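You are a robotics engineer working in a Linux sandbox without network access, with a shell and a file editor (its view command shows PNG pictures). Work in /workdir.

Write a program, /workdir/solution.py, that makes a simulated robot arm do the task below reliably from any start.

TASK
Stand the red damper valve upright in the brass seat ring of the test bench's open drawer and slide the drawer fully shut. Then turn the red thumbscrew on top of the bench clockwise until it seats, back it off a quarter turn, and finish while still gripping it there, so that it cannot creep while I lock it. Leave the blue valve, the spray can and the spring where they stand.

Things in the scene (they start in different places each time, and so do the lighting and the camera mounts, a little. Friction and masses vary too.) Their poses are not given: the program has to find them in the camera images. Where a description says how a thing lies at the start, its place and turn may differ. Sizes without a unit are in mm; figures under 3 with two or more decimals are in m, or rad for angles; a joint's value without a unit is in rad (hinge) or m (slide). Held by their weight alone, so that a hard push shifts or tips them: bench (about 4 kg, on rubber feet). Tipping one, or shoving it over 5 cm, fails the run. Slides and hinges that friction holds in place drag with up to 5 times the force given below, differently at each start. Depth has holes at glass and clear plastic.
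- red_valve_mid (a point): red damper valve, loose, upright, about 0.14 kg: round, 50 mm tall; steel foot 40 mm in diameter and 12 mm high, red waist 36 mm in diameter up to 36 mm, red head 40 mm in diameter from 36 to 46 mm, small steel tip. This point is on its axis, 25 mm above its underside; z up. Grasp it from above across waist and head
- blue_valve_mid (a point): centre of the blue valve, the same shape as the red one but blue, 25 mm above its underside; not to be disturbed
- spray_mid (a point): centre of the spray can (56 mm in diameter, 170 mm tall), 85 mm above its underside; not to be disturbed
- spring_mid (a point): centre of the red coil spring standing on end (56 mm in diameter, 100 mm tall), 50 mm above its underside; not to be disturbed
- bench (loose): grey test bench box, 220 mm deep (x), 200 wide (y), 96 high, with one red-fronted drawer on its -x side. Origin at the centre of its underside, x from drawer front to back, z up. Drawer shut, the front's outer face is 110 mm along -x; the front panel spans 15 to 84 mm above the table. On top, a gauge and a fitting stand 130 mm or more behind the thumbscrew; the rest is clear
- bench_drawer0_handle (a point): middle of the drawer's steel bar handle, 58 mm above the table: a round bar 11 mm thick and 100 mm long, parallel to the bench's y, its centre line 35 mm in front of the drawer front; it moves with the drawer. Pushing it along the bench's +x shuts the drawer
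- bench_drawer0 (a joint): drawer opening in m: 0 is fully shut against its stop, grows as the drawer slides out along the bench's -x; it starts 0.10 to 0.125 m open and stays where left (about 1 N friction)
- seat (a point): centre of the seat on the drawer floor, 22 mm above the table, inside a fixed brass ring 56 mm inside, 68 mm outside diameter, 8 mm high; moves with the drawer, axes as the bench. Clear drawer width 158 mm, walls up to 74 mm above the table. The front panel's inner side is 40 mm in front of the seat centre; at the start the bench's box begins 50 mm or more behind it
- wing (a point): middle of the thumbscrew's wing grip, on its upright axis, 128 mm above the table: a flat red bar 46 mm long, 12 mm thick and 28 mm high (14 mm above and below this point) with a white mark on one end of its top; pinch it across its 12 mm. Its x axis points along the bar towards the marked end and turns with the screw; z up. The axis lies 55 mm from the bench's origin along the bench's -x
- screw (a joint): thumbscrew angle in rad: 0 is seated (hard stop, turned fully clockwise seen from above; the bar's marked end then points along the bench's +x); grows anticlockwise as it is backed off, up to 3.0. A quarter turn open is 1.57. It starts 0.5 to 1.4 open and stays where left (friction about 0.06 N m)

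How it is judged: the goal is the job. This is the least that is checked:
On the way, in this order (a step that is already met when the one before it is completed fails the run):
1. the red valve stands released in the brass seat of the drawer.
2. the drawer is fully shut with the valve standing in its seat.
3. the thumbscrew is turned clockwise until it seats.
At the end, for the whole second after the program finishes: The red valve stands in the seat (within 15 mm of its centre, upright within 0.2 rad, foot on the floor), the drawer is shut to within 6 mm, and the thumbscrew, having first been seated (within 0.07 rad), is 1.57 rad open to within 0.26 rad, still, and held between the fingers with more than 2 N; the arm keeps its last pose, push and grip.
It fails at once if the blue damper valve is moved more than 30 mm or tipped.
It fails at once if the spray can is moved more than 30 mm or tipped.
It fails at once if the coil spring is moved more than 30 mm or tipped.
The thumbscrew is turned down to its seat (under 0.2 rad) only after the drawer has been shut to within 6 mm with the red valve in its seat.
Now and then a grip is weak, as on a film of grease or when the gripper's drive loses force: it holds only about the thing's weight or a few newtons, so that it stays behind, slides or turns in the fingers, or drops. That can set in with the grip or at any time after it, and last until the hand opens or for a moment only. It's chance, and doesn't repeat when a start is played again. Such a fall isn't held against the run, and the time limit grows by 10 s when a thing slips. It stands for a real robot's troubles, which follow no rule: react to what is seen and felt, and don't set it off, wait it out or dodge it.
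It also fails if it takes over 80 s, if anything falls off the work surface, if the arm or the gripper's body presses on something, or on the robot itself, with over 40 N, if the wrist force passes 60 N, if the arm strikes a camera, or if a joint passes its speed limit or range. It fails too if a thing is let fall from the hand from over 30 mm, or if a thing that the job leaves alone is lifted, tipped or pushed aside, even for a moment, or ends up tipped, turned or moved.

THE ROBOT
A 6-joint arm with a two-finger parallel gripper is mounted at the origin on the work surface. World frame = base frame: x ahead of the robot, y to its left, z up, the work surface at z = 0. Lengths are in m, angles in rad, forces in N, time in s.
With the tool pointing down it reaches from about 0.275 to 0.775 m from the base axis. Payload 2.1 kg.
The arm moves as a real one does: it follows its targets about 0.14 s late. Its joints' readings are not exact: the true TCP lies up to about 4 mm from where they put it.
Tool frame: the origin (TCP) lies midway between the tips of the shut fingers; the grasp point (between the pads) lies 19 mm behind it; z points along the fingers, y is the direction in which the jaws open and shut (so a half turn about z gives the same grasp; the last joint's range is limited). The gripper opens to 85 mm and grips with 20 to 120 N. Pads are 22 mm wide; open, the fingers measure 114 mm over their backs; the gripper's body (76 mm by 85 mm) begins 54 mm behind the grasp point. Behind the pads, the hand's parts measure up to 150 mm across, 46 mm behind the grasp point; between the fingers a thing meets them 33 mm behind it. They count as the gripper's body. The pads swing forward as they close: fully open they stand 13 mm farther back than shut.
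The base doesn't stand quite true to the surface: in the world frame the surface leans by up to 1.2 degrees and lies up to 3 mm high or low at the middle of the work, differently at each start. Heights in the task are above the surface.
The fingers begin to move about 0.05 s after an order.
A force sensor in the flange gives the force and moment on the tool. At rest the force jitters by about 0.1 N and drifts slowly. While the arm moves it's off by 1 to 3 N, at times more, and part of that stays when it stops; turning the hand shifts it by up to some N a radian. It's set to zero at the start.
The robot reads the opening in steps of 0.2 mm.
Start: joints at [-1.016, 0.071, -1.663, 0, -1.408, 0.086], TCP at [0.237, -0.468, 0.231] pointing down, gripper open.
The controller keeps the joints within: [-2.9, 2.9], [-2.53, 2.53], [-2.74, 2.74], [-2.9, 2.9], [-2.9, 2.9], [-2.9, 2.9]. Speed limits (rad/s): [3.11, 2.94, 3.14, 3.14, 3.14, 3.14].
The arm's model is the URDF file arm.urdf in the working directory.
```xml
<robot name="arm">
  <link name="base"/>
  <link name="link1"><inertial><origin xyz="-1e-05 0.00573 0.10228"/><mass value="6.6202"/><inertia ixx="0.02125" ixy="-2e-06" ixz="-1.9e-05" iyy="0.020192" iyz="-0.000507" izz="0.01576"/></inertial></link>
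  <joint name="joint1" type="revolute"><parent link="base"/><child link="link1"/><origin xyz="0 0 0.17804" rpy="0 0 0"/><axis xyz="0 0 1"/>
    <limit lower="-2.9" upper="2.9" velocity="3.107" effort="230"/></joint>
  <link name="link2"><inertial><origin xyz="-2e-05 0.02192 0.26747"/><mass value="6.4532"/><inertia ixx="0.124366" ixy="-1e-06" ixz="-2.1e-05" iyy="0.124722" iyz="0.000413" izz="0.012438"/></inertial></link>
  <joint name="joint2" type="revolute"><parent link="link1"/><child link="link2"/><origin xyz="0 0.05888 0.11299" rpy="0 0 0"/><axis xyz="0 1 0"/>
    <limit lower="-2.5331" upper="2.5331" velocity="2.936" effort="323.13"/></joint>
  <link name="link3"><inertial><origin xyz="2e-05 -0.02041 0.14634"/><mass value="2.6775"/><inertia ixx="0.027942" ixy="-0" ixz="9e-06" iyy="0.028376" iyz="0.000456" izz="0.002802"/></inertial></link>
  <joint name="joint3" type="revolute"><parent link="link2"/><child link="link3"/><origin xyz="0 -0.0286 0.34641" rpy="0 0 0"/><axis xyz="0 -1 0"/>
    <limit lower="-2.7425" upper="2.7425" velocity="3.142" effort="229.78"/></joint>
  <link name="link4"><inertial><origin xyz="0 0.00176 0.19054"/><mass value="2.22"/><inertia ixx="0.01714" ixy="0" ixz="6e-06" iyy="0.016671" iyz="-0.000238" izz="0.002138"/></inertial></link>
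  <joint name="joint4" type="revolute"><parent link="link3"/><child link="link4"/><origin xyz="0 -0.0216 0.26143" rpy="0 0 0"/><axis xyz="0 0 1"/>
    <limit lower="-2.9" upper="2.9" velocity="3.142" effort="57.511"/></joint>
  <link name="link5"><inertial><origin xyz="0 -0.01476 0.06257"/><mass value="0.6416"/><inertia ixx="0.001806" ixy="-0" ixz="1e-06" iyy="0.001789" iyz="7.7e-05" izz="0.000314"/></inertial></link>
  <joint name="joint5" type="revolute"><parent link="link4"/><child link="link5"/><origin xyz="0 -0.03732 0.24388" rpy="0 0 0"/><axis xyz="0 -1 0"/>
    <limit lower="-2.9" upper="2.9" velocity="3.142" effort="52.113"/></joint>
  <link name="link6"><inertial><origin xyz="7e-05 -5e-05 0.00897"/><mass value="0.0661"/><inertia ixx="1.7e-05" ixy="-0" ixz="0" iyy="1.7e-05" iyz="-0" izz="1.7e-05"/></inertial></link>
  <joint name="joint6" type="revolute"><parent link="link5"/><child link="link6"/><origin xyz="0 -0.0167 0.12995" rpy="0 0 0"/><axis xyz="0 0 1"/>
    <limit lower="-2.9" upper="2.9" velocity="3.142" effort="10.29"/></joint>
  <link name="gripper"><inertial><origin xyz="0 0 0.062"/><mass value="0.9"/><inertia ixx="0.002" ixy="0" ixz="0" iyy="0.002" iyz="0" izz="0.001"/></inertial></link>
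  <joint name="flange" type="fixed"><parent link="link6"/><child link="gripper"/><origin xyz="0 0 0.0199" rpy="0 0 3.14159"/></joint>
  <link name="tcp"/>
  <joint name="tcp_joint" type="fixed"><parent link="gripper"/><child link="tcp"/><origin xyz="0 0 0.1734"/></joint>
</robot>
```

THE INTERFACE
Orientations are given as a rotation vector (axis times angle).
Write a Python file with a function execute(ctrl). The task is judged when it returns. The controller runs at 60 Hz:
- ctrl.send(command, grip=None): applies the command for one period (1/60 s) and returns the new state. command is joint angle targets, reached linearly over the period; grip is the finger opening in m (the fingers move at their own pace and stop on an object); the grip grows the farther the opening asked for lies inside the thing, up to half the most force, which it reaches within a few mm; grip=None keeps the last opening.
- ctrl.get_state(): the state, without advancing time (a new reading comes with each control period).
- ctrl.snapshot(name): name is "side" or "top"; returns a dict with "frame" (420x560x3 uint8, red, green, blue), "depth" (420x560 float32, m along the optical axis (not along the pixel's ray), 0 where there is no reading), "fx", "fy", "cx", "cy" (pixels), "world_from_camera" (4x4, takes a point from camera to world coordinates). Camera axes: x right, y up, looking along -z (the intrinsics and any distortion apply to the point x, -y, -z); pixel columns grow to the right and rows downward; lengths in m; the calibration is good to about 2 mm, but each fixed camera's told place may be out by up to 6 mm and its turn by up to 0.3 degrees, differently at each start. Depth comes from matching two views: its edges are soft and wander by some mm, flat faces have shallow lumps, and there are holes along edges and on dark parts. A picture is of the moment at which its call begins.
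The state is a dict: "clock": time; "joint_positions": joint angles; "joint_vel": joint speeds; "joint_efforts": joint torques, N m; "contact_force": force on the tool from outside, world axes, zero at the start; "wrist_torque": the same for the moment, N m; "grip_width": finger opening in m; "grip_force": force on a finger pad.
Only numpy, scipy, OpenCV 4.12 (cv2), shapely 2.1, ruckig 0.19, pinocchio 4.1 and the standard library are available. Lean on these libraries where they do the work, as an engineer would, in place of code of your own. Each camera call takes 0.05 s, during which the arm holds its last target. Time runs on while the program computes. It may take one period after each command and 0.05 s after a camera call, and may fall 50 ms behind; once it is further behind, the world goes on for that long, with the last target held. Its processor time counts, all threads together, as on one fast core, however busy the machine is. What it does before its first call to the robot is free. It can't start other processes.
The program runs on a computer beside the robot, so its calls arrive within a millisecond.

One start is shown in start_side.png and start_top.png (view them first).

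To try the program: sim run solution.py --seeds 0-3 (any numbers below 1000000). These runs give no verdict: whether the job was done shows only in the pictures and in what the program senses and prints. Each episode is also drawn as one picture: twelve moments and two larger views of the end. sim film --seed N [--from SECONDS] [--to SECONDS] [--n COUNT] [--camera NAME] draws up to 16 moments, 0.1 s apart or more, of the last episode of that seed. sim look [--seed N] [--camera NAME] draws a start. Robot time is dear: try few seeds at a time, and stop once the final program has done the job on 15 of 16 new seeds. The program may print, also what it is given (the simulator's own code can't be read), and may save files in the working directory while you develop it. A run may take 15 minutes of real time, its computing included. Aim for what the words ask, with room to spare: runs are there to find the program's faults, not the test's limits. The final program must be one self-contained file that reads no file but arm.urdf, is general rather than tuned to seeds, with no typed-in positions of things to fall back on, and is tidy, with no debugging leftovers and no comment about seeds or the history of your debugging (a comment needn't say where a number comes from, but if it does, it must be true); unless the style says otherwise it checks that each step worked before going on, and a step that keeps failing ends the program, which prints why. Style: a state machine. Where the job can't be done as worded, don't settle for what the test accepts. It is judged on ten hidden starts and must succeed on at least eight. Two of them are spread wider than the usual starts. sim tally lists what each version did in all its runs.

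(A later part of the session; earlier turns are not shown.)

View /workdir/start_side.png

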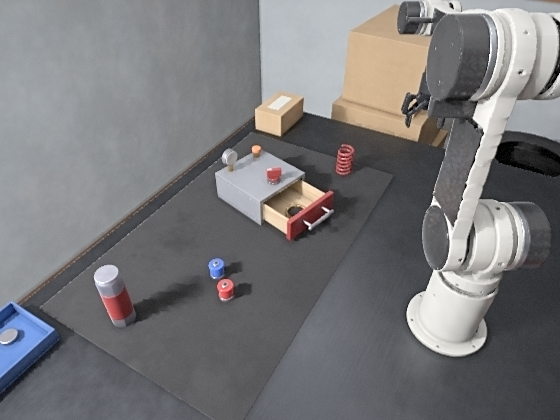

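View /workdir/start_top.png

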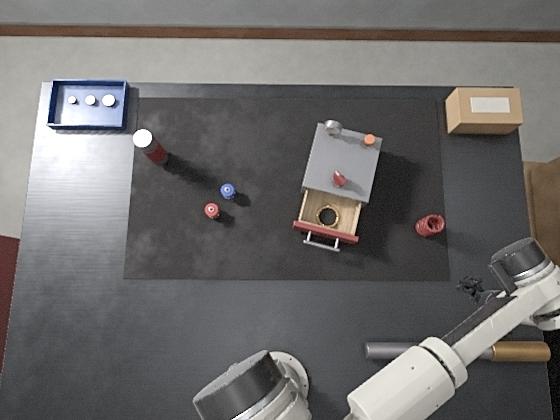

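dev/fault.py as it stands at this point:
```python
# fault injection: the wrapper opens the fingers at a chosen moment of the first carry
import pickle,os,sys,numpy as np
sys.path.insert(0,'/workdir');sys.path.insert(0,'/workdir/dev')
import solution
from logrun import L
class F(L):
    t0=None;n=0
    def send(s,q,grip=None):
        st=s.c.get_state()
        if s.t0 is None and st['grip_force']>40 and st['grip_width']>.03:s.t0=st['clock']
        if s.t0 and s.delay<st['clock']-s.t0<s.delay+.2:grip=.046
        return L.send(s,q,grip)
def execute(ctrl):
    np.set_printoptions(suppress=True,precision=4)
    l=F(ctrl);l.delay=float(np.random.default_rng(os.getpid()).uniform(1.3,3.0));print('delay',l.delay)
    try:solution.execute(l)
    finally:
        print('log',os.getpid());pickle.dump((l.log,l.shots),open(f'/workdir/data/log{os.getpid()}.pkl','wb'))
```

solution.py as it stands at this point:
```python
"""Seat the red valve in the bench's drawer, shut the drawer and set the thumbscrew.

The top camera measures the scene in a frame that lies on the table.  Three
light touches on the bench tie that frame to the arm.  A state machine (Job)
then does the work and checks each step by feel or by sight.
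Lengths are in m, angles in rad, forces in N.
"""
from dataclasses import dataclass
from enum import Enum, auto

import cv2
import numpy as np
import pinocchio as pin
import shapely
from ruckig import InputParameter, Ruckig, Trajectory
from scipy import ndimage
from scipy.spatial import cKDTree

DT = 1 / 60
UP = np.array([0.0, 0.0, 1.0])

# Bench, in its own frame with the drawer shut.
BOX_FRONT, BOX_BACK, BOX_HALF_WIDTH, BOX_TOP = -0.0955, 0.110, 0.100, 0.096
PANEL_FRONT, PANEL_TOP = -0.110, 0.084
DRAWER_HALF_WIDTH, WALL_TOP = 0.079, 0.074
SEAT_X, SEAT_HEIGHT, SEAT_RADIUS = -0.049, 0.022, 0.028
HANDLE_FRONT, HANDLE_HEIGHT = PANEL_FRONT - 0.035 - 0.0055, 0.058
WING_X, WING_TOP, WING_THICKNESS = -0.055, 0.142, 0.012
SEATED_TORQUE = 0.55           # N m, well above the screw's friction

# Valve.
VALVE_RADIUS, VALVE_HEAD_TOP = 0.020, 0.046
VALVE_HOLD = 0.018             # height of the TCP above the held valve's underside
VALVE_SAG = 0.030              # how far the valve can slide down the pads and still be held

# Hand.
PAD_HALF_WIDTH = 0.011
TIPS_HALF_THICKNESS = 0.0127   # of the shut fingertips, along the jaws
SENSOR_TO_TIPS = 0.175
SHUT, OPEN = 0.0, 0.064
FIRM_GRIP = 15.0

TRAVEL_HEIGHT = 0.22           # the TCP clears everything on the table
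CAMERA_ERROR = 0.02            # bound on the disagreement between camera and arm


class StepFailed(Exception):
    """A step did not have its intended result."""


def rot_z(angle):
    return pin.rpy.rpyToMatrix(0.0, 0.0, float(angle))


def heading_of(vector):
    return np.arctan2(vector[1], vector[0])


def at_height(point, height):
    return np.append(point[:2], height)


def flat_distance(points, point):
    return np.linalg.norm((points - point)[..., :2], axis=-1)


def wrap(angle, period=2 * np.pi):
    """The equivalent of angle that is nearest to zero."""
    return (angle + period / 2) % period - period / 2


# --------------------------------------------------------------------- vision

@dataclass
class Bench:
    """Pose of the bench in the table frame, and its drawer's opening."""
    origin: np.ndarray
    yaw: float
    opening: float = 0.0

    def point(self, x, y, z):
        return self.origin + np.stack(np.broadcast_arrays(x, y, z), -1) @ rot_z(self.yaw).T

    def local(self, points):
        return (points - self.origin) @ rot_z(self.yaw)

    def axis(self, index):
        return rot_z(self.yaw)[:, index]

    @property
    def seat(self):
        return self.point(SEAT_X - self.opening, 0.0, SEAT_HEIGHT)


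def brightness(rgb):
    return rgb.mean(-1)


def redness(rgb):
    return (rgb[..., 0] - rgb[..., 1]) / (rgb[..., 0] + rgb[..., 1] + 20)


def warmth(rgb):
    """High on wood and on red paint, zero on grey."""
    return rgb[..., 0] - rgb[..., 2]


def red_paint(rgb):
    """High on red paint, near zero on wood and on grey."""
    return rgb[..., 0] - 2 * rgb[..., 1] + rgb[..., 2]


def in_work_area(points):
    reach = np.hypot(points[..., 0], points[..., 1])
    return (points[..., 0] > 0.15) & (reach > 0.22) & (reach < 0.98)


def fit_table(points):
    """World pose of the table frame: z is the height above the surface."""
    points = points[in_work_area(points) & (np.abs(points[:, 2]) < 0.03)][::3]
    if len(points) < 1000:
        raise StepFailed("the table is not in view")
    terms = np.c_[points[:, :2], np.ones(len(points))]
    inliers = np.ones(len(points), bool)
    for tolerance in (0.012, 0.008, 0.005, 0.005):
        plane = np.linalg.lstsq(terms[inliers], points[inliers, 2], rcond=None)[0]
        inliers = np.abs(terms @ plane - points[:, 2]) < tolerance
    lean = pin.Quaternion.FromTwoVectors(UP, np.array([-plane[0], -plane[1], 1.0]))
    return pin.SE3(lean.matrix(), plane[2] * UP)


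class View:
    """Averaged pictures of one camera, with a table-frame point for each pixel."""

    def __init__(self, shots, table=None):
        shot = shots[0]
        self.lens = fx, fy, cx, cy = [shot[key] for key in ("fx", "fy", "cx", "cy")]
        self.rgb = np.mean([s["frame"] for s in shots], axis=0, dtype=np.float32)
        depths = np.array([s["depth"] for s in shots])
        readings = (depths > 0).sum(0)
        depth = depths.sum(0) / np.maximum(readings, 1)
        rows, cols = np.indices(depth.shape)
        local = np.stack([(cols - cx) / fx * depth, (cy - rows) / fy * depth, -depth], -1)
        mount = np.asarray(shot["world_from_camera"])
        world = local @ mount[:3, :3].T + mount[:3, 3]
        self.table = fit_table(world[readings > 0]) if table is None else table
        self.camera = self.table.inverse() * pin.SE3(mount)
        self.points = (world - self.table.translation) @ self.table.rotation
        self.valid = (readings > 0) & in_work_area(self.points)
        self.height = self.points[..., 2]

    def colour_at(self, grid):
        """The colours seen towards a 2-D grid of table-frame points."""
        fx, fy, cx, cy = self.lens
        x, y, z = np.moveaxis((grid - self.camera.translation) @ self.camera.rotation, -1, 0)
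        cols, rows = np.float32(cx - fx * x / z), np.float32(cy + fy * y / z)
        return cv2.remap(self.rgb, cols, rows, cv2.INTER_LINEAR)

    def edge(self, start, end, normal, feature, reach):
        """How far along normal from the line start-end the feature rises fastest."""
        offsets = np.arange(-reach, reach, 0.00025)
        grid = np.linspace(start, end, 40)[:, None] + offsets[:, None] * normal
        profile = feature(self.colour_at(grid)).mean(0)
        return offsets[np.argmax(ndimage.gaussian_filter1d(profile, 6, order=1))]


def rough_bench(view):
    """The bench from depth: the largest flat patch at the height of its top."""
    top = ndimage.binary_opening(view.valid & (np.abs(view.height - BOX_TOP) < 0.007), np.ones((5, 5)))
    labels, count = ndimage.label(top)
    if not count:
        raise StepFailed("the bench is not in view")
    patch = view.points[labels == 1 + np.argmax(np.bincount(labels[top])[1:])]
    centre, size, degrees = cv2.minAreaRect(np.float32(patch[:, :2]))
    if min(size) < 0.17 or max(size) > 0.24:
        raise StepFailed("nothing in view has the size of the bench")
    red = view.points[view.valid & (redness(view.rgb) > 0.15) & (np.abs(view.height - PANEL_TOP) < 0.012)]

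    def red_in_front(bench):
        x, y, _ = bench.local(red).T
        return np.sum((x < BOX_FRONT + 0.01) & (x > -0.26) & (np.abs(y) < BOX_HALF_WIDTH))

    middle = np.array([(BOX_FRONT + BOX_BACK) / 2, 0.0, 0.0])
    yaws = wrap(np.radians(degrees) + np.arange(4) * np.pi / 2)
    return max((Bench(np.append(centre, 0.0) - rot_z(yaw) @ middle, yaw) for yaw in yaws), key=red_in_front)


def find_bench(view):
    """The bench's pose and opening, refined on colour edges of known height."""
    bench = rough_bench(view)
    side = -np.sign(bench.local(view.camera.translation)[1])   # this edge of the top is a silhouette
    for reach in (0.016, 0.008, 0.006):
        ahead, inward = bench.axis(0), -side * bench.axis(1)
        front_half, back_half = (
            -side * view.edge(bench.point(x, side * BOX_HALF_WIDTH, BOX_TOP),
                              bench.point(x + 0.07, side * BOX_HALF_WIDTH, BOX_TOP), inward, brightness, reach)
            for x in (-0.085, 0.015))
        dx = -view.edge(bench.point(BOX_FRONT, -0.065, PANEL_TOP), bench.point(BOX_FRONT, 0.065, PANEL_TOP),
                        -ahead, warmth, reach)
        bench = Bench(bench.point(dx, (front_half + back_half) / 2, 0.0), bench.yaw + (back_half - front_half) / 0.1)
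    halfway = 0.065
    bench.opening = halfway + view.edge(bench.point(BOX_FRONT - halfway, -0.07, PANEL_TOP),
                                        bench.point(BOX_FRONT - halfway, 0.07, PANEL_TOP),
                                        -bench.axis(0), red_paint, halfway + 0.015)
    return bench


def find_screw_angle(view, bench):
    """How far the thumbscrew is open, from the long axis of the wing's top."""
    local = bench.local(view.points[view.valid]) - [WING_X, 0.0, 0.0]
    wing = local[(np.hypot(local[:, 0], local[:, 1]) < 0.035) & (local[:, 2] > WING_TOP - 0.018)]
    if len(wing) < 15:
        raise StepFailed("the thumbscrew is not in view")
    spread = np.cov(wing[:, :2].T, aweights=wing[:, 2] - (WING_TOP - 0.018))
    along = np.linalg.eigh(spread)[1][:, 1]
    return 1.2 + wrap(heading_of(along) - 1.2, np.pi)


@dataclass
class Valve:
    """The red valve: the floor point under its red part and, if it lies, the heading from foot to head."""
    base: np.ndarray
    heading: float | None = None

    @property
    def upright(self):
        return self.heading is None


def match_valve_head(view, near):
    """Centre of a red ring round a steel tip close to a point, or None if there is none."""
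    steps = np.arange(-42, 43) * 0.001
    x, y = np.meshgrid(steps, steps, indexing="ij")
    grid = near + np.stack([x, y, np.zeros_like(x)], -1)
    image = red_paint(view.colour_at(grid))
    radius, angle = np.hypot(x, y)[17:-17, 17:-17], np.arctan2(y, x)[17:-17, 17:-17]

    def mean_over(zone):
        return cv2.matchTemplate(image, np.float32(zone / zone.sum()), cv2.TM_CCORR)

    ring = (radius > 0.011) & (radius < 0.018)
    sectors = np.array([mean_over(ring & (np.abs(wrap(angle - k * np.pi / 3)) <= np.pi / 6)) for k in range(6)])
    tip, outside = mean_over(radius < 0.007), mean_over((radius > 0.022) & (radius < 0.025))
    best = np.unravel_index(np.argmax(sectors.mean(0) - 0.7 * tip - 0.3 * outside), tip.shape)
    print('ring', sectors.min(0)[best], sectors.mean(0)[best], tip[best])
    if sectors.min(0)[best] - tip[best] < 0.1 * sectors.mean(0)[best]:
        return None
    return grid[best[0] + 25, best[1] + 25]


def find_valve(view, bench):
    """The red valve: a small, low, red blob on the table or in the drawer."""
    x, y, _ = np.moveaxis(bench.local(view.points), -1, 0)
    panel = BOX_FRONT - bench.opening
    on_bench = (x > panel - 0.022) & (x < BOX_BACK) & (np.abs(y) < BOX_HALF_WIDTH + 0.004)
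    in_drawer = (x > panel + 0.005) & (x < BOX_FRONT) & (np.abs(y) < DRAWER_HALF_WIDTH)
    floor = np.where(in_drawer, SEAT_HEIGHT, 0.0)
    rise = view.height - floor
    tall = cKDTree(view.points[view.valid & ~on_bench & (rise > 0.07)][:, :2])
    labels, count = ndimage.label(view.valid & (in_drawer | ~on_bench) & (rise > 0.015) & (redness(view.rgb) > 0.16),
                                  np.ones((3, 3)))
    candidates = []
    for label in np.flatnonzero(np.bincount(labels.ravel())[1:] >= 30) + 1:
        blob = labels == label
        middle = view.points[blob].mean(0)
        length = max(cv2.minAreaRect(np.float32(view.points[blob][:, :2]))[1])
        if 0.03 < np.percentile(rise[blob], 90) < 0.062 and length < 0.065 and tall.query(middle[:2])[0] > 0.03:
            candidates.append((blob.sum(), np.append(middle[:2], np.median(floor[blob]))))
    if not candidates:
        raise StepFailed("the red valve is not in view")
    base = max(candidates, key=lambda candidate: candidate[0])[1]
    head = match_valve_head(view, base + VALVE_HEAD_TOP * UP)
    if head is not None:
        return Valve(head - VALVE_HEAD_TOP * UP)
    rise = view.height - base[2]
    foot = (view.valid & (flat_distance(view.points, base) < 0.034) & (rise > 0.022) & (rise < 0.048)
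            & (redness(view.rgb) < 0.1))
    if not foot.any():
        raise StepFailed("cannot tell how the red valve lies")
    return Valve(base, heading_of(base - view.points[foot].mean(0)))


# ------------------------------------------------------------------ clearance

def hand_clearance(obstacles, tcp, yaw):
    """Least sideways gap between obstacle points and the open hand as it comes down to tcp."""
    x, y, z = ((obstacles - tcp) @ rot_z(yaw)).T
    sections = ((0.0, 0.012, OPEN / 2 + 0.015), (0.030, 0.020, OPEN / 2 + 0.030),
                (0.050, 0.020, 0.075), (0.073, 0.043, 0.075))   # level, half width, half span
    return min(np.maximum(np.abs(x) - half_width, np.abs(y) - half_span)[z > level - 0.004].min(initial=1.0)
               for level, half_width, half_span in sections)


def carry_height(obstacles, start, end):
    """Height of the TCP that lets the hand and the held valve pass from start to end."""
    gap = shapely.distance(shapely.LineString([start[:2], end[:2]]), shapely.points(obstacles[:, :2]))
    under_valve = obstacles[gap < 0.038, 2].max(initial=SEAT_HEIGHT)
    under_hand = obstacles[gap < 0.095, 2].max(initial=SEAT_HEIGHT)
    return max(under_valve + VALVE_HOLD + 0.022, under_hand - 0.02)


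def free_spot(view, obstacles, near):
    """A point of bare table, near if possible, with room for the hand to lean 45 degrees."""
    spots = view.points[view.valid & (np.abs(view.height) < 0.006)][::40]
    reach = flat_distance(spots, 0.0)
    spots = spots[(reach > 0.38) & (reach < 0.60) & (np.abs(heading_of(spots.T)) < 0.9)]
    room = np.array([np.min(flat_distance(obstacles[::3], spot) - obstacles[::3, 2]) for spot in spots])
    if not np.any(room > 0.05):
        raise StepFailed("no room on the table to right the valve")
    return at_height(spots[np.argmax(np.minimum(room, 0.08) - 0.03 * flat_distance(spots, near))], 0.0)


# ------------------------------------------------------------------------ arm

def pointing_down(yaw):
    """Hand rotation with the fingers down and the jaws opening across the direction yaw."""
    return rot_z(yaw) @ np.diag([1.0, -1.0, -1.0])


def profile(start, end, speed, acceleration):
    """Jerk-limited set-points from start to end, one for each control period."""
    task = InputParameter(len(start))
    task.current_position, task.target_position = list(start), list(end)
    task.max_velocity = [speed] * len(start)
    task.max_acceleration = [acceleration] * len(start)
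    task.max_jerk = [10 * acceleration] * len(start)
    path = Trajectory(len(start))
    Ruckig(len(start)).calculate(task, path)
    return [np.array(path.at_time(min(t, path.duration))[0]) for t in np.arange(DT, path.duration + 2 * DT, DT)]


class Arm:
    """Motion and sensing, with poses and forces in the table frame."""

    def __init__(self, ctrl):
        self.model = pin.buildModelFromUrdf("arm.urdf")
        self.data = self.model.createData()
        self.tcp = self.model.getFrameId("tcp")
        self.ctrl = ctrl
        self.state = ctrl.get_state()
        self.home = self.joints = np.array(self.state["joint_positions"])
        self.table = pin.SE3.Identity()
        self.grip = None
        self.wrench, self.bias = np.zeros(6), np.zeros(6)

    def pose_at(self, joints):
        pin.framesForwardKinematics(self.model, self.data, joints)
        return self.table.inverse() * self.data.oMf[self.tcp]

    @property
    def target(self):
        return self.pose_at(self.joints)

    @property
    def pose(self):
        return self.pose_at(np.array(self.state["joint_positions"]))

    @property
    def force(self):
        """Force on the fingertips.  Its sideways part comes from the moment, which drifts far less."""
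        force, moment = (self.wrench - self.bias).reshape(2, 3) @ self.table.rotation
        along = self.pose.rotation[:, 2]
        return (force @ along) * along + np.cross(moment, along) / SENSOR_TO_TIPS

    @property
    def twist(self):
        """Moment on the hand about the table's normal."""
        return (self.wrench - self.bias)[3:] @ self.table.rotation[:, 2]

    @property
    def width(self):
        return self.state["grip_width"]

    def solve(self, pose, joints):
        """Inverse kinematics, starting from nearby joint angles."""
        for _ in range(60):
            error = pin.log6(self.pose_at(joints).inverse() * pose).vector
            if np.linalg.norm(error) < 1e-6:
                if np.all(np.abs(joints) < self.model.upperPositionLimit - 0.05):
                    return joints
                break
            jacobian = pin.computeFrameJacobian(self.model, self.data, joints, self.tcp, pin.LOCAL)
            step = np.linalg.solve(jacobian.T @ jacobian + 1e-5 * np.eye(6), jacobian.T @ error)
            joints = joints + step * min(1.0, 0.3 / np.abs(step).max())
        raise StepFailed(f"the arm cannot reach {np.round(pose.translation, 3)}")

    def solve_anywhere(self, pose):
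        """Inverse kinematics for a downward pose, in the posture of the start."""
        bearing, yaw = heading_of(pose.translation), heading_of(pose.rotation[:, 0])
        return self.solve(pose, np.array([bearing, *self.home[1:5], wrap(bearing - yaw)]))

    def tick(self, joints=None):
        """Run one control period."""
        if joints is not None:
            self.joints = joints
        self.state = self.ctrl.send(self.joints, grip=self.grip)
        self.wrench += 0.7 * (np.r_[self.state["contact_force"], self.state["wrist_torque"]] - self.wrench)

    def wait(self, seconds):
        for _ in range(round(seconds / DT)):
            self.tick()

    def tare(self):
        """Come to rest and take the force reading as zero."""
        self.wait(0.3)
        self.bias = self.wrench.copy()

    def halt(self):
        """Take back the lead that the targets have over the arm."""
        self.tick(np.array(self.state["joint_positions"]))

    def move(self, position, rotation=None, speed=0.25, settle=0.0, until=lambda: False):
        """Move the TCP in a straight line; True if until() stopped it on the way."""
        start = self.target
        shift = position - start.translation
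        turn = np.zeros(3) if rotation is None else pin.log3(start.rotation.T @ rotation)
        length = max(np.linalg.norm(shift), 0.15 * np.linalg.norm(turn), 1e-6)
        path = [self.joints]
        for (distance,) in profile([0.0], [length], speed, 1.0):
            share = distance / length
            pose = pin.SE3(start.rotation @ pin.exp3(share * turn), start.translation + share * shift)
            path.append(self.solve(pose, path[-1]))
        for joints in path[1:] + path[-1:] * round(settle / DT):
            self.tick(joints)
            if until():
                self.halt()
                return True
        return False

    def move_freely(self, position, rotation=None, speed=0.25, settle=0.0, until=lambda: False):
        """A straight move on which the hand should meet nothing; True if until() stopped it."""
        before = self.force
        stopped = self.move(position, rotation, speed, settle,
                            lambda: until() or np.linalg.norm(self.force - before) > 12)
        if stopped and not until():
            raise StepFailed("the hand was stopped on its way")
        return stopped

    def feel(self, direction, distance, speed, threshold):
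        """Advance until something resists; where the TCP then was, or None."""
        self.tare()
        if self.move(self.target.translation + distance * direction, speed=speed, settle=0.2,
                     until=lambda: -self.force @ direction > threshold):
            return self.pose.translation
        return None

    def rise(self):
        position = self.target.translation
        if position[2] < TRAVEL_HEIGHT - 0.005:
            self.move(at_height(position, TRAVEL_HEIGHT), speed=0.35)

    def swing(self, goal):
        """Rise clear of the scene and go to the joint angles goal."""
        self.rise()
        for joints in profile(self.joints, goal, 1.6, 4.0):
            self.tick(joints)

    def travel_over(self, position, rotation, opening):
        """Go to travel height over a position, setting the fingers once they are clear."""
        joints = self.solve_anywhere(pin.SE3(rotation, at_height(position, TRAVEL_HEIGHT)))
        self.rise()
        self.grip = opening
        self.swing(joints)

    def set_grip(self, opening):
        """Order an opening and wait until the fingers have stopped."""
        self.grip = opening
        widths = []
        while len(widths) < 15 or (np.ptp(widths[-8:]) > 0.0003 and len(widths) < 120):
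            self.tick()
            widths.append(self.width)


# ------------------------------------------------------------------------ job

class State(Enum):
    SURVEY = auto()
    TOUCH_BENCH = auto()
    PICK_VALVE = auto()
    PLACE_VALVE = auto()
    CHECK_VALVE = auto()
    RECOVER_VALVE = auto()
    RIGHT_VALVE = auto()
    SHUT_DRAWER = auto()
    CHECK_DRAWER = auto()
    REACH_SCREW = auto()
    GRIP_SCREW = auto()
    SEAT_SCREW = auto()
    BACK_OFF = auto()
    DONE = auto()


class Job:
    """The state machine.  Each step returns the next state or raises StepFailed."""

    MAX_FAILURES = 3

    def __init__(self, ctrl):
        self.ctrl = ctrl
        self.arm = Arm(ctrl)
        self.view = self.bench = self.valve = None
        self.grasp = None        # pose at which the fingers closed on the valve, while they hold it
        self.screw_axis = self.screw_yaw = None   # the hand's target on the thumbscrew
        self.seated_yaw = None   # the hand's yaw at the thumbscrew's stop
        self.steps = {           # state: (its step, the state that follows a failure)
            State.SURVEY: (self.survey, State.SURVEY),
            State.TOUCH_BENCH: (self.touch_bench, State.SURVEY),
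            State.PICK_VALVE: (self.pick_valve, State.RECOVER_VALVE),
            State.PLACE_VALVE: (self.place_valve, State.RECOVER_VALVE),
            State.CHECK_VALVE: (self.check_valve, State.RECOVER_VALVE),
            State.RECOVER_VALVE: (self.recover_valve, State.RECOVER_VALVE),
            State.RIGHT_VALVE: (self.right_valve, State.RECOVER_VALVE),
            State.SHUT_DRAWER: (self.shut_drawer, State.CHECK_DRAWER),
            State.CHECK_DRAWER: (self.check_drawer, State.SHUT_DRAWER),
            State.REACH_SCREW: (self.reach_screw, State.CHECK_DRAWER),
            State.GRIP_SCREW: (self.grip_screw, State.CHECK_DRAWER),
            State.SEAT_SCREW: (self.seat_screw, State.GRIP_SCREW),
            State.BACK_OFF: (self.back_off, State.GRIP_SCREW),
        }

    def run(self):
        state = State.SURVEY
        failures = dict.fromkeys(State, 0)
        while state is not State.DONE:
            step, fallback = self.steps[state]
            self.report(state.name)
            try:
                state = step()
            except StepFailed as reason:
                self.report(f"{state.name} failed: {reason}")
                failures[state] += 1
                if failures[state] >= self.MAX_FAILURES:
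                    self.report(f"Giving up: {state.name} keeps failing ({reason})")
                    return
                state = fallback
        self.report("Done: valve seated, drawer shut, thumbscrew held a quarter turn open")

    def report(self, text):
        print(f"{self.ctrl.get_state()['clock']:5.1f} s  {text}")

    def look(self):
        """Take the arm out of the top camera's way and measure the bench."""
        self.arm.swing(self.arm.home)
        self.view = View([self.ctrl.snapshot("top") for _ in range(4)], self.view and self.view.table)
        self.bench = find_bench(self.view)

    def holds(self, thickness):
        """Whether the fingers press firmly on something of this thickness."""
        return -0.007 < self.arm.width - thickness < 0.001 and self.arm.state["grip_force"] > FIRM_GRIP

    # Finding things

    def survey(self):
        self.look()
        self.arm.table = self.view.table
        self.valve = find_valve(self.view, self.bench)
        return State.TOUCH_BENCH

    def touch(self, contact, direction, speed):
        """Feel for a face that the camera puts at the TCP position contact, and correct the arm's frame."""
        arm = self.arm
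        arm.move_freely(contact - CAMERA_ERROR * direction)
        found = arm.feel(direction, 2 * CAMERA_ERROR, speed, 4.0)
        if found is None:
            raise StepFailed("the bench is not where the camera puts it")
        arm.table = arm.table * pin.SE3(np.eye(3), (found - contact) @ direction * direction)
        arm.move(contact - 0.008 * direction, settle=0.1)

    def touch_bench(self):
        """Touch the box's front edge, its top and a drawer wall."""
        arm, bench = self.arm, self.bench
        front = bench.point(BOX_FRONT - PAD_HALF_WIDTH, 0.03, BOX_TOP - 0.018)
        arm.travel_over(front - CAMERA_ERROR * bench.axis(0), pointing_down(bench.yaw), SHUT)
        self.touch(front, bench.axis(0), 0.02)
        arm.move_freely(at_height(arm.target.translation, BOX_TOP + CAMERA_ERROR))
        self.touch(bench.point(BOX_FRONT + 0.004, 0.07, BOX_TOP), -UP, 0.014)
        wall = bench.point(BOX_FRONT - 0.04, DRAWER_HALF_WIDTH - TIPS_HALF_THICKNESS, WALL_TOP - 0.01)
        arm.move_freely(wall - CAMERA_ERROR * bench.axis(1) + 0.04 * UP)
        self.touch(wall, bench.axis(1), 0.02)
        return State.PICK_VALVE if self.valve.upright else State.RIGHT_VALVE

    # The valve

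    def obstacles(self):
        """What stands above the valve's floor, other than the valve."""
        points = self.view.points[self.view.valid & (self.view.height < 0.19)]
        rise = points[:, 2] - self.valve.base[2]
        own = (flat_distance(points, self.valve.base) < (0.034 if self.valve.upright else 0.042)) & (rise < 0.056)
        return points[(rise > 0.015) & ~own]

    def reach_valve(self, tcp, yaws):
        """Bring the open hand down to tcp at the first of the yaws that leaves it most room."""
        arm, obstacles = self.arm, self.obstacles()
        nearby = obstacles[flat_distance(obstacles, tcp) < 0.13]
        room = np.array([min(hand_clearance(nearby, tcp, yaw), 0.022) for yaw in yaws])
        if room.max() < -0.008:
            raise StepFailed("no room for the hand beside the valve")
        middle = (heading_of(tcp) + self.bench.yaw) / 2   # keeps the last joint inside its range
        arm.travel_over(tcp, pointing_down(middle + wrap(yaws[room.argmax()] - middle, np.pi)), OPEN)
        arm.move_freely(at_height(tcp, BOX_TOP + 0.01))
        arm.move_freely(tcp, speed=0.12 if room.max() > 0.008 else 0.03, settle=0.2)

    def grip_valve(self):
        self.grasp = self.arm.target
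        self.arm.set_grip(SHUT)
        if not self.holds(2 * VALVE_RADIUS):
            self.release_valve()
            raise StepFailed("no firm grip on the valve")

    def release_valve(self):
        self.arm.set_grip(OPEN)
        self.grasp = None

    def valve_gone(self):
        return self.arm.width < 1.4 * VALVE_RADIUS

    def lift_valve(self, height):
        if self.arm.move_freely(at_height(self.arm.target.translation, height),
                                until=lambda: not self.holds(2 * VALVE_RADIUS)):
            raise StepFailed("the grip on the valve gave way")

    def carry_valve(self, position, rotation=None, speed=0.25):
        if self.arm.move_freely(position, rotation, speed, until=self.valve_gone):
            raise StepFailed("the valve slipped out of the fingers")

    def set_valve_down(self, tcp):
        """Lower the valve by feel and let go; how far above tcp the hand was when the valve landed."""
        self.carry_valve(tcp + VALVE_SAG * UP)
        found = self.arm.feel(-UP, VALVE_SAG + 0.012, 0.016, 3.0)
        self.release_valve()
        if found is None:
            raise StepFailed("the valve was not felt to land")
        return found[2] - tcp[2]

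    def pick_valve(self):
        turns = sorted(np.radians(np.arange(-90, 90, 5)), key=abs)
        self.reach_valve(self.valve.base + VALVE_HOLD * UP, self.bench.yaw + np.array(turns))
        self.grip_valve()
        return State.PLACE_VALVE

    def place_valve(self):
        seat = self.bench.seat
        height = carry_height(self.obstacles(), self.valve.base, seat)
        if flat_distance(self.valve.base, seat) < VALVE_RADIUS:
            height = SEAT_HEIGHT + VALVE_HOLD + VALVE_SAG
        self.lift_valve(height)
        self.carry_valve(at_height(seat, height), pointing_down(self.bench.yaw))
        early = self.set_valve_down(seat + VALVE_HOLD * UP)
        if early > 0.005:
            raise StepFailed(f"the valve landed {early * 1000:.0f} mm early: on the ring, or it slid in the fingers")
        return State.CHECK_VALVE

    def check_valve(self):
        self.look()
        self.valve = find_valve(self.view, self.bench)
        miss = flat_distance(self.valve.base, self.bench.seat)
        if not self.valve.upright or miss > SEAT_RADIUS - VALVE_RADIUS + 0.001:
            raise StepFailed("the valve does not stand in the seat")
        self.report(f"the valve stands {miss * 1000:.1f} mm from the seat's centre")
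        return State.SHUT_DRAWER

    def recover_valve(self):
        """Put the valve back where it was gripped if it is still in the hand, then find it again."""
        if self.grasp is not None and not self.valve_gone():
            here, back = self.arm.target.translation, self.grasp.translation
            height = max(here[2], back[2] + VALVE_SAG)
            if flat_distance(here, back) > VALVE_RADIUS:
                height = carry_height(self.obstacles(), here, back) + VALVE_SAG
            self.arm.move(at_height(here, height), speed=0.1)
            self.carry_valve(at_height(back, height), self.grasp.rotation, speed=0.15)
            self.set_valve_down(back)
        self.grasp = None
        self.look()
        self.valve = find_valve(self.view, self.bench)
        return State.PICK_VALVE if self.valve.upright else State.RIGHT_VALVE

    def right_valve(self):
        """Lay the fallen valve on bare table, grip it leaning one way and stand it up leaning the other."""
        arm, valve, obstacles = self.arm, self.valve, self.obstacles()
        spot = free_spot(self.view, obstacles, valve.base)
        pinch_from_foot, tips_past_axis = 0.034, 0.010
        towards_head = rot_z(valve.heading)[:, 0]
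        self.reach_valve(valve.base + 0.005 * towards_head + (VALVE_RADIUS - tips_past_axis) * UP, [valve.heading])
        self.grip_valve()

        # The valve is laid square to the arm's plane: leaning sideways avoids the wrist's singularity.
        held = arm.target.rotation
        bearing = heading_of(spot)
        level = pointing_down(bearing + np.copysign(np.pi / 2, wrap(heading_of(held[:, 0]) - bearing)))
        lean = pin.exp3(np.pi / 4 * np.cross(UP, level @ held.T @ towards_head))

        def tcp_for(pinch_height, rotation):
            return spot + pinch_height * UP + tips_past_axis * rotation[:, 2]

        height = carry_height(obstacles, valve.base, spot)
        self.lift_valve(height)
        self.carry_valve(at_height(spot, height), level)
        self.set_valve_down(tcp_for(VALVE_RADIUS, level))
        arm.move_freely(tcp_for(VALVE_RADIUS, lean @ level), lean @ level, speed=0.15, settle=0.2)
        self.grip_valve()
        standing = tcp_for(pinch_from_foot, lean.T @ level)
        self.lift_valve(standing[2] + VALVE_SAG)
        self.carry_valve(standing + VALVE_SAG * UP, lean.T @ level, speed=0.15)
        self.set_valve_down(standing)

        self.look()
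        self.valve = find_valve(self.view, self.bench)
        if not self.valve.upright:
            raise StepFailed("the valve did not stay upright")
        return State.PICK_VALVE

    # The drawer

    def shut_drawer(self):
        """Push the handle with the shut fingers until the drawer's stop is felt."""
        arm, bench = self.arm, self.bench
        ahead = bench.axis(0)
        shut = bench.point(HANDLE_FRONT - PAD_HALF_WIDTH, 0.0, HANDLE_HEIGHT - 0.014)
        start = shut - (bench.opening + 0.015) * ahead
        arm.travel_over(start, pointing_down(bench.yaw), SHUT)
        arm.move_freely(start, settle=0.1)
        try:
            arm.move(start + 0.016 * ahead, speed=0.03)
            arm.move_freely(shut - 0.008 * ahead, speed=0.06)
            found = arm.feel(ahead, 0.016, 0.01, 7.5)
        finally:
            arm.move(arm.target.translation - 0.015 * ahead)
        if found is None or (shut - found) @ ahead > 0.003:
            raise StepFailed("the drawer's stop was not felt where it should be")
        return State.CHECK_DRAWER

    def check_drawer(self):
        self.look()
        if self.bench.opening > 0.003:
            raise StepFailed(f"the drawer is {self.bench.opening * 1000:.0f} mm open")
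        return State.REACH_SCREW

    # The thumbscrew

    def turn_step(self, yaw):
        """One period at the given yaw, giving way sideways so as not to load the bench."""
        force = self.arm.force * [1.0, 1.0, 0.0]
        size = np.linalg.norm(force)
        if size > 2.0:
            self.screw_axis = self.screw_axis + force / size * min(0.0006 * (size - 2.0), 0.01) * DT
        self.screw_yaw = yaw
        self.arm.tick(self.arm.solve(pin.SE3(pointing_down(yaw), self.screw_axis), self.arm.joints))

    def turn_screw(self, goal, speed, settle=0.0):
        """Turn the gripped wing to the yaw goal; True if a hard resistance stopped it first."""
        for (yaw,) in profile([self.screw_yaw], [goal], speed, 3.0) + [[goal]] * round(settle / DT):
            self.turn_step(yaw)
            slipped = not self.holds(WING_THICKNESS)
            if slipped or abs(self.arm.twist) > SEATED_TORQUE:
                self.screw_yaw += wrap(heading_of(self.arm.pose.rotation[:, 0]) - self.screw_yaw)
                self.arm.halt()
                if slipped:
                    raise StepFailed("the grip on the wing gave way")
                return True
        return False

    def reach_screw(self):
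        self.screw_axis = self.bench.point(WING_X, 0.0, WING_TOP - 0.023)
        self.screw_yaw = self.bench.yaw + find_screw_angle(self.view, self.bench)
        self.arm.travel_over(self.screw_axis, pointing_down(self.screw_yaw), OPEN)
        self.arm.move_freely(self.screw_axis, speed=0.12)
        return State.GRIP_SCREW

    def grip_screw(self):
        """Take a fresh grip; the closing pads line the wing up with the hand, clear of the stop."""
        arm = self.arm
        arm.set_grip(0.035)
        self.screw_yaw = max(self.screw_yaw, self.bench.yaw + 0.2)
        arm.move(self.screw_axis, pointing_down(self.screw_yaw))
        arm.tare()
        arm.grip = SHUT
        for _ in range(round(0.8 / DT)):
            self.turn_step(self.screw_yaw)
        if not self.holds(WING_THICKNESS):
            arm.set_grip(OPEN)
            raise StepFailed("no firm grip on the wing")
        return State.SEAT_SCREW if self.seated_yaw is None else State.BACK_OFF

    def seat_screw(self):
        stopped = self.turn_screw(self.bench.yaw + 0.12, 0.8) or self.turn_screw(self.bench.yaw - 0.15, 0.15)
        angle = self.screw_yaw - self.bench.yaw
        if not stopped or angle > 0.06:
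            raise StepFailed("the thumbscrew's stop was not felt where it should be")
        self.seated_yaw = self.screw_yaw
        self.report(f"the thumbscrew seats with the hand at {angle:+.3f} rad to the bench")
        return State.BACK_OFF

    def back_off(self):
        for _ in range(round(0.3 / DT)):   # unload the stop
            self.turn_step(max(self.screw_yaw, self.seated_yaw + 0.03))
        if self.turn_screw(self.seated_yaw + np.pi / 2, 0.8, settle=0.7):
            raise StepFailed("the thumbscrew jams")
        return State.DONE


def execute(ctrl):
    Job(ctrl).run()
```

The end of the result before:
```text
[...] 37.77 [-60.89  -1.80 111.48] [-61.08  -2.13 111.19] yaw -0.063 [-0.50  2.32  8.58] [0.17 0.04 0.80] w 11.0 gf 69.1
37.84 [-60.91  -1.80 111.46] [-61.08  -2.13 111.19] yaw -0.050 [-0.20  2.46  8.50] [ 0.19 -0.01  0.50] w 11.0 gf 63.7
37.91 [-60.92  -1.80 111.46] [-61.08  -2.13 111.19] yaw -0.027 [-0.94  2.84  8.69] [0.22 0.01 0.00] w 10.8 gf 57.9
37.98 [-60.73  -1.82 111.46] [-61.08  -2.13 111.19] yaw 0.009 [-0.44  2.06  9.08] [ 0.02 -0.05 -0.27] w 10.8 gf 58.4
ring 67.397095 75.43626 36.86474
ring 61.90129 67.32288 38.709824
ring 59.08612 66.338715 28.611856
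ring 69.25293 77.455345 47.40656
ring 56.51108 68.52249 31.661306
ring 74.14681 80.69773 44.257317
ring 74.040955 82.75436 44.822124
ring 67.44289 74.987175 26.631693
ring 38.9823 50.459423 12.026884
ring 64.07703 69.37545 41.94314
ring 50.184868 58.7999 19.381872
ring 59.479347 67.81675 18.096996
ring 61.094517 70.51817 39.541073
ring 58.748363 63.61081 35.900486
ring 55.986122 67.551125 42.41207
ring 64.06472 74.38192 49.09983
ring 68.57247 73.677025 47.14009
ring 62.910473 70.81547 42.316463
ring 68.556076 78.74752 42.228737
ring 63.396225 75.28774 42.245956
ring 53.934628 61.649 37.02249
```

```bash
cd /workdir; python3 - <<'E'
s=open('solution.py').read()
def R(a,b):
    global s
    assert s.count(a)>=1,a
    s=s.replace(a,b)
R("SEATED_TORQUE = 0.55           # N m, well above the screw's friction","SCREW_DRAG, SCREW_JAMMED = 0.3, 0.9   # N m: the most that friction takes, and the most to apply")
R("def turn_screw(self, goal, speed, settle=0.0):","def turn_screw(self, goal, speed, limit=SCREW_JAMMED, settle=0.0):")
R("True if a hard resistance stopped it first","True if a moment over limit stopped it first")
R("> SEATED_TORQUE:","> limit:")
R("""        stopped = self.turn_screw(self.bench.yaw + 0.12, 0.8) or self.turn_screw(self.bench.yaw - 0.15, 0.15)
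""","""        \"\"\"Turn clockwise, slowly for the last part, until the moment rises clear of the running friction.\"\"\"
        stopped = (self.turn_screw(self.bench.yaw + 0.12, 0.8)
                   or self.turn_screw(self.bench.yaw - 0.15, 0.15, max(self.arm.twist, 0.2) + SCREW_DRAG))
""")
open('solution.py','w').write(s)
E
sim run dev/fault.py --seeds 10-13
```

```text
seed 10: ran (21.39 s, 0.34 s of it while the program computed)
  peaks (forces smoothed over 0.04 s; joint_speed as a share of its limit): {'wrist_N': 13.92, 'joint_speed': 0.51}
  printed:
    delay 2.2110429865376044
      0.0 s  SURVEY
    ring 65.58782 69.817825 42.770493
      0.3 s  TOUCH_BENCH
     10.5 s  PICK_VALVE
     14.8 s  PLACE_VALVE
     17.3 s  PLACE_VALVE failed: the valve slipped out of the fingers
     17.3 s  RECOVER_VALVE
    ring 1.73831 28.926657 16.744411
     19.4 s  RIGHT_VALVE
     19.5 s  RIGHT_VALVE failed: no room for the hand beside the valve
     19.5 s  RECOVER_VALVE
    ring 1.7140754 28.624239 16.314545
     19.7 s  RIGHT_VALVE
     19.8 s  RIGHT_VALVE failed: no room for the hand beside the valve
     19.8 s  RECOVER_VALVE
    ring 1.5210177 29.297132 17.369741
     20.0 s  RIGHT_VALVE
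     20.0 s  RIGHT_VALVE failed: no room for the hand beside the valve
     20.0 s  Giving up: RIGHT_VALVE keeps failing (no room for the hand beside the valve)
    log 14966
seed 11: ran (79.53 s, 0.27 s of it while the program computed)
  peaks (forces smoothed over 0.04 s; joint_speed as a share of its limit): {'wrist_N': 17.76, 'joint_speed': 0.53}
  printed:
    delay 1.3146571767105946
      0.0 s  SURVEY
    ring 49.351547 58.21992 18.529476
      0.2 s  TOUCH_BENCH
     10.3 s  PICK_VALVE
     14.6 s  PLACE_VALVE
     16.1 s  PLACE_VALVE failed: the valve slipped out of the fingers
     16.1 s  RECOVER_VALVE
    ring -0.5629226 28.766054 13.246412
     18.5 s  RIGHT_VALVE
     22.7 s  RIGHT_VALVE failed: the grip on the valve gave way
     22.7 s  RECOVER_VALVE
    ring -0.725945 26.664995 7.2950683
     28.8 s  RIGHT_VALVE
    ring 54.212376 61.87909 28.54608
     47.1 s  PICK_VALVE
     50.9 s  PLACE_VALVE
     56.7 s  CHECK_VALVE
    ring 52.839195 59.89822 32.24825
     58.9 s  the valve stands 3.1 mm from the seat's centre
     58.9 s  SHUT_DRAWER
     65.5 s  CHECK_DRAWER
     67.7 s  REACH_SCREW
     70.1 s  GRIP_SCREW
     71.7 s  SEAT_SCREW
     74.8 s  the thumbscrew seats with the hand at -0.044 rad to the bench
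     74.8 s  BACK_OFF
     78.1 s  Done: valve seated, drawer shut, thumbscrew held a quarter turn open
    log 14969
seed 12: ran (48.58 s, 0.05 s of it while the program computed)
  peaks (forces smoothed over 0.04 s; joint_speed as a share of its limit): {'wrist_N': 13.68, 'joint_speed': 0.52}
  printed:
    delay 2.3700052365713598
      0.0 s  SURVEY
    ring 58.143658 67.024956 17.298166
      0.2 s  TOUCH_BENCH
     10.5 s  PICK_VALVE
     14.6 s  PLACE_VALVE
     17.2 s  PLACE_VALVE failed: the valve slipped out of the fingers
     17.2 s  RECOVER_VALVE
    ring 59.208984 68.57458 28.911884
     19.4 s  PICK_VALVE
     22.8 s  PLACE_VALVE
     26.3 s  CHECK_VALVE
    ring 58.733414 68.95895 29.170763
     28.7 s  the valve stands 0.8 mm from the seat's centre
     28.7 s  SHUT_DRAWER
     35.5 s  CHECK_DRAWER
     37.9 s  REACH_SCREW
     40.2 s  GRIP_SCREW
     41.7 s  SEAT_SCREW
     43.9 s  the thumbscrew seats with the hand at -0.047 rad to the bench
     43.9 s  BACK_OFF
     47.2 s  Done: valve seated, drawer shut, thumbscrew held a quarter turn open
    log 14967
seed 13: ran (50.83 s, 0.1 s of it while the program computed)
  peaks (forces smoothed over 0.04 s; joint_speed as a share of its limit): {'wrist_N': 30.33, 'joint_speed': 0.52}
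  printed:
    delay 2.7958882763507003
      0.0 s  SURVEY
    ring 56.165867 61.931385 9.083019
      0.2 s  TOUCH_BENCH
     10.3 s  PICK_VALVE
     14.4 s  PLACE_VALVE
     18.5 s  PLACE_VALVE failed: the valve landed 32 mm early: on the ring, or it slid in the fingers
     18.5 s  RECOVER_VALVE
    ring 65.73512 71.34901 36.065594
     20.8 s  PICK_VALVE
     24.2 s  PLACE_VALVE
     27.7 s  CHECK_VALVE
    ring 63.720848 71.24743 36.098595
     30.1 s  the valve stands 1.1 mm from the seat's centre
     30.1 s  SHUT_DRAWER
     36.7 s  CHECK_DRAWER
     39.1 s  REACH_SCREW
     41.4 s  GRIP_SCREW
     43.0 s  SEAT_SCREW
     46.2 s  the thumbscrew seats with the hand at -0.054 rad to the bench
     46.2 s  BACK_OFF
     49.5 s  Done: valve seated, drawer shut, thumbscrew held a quarter turn open
    log 14971
seed 10 drawn, picture: /workdir/pics/film_25_10.png
seed 11 drawn, picture: /workdir/pics/film_25_11.png
seed 12 drawn, picture: /workdir/pics/film_25_12.png
seed 13 drawn, picture: /workdir/pics/film_25_13.png
4 run
```

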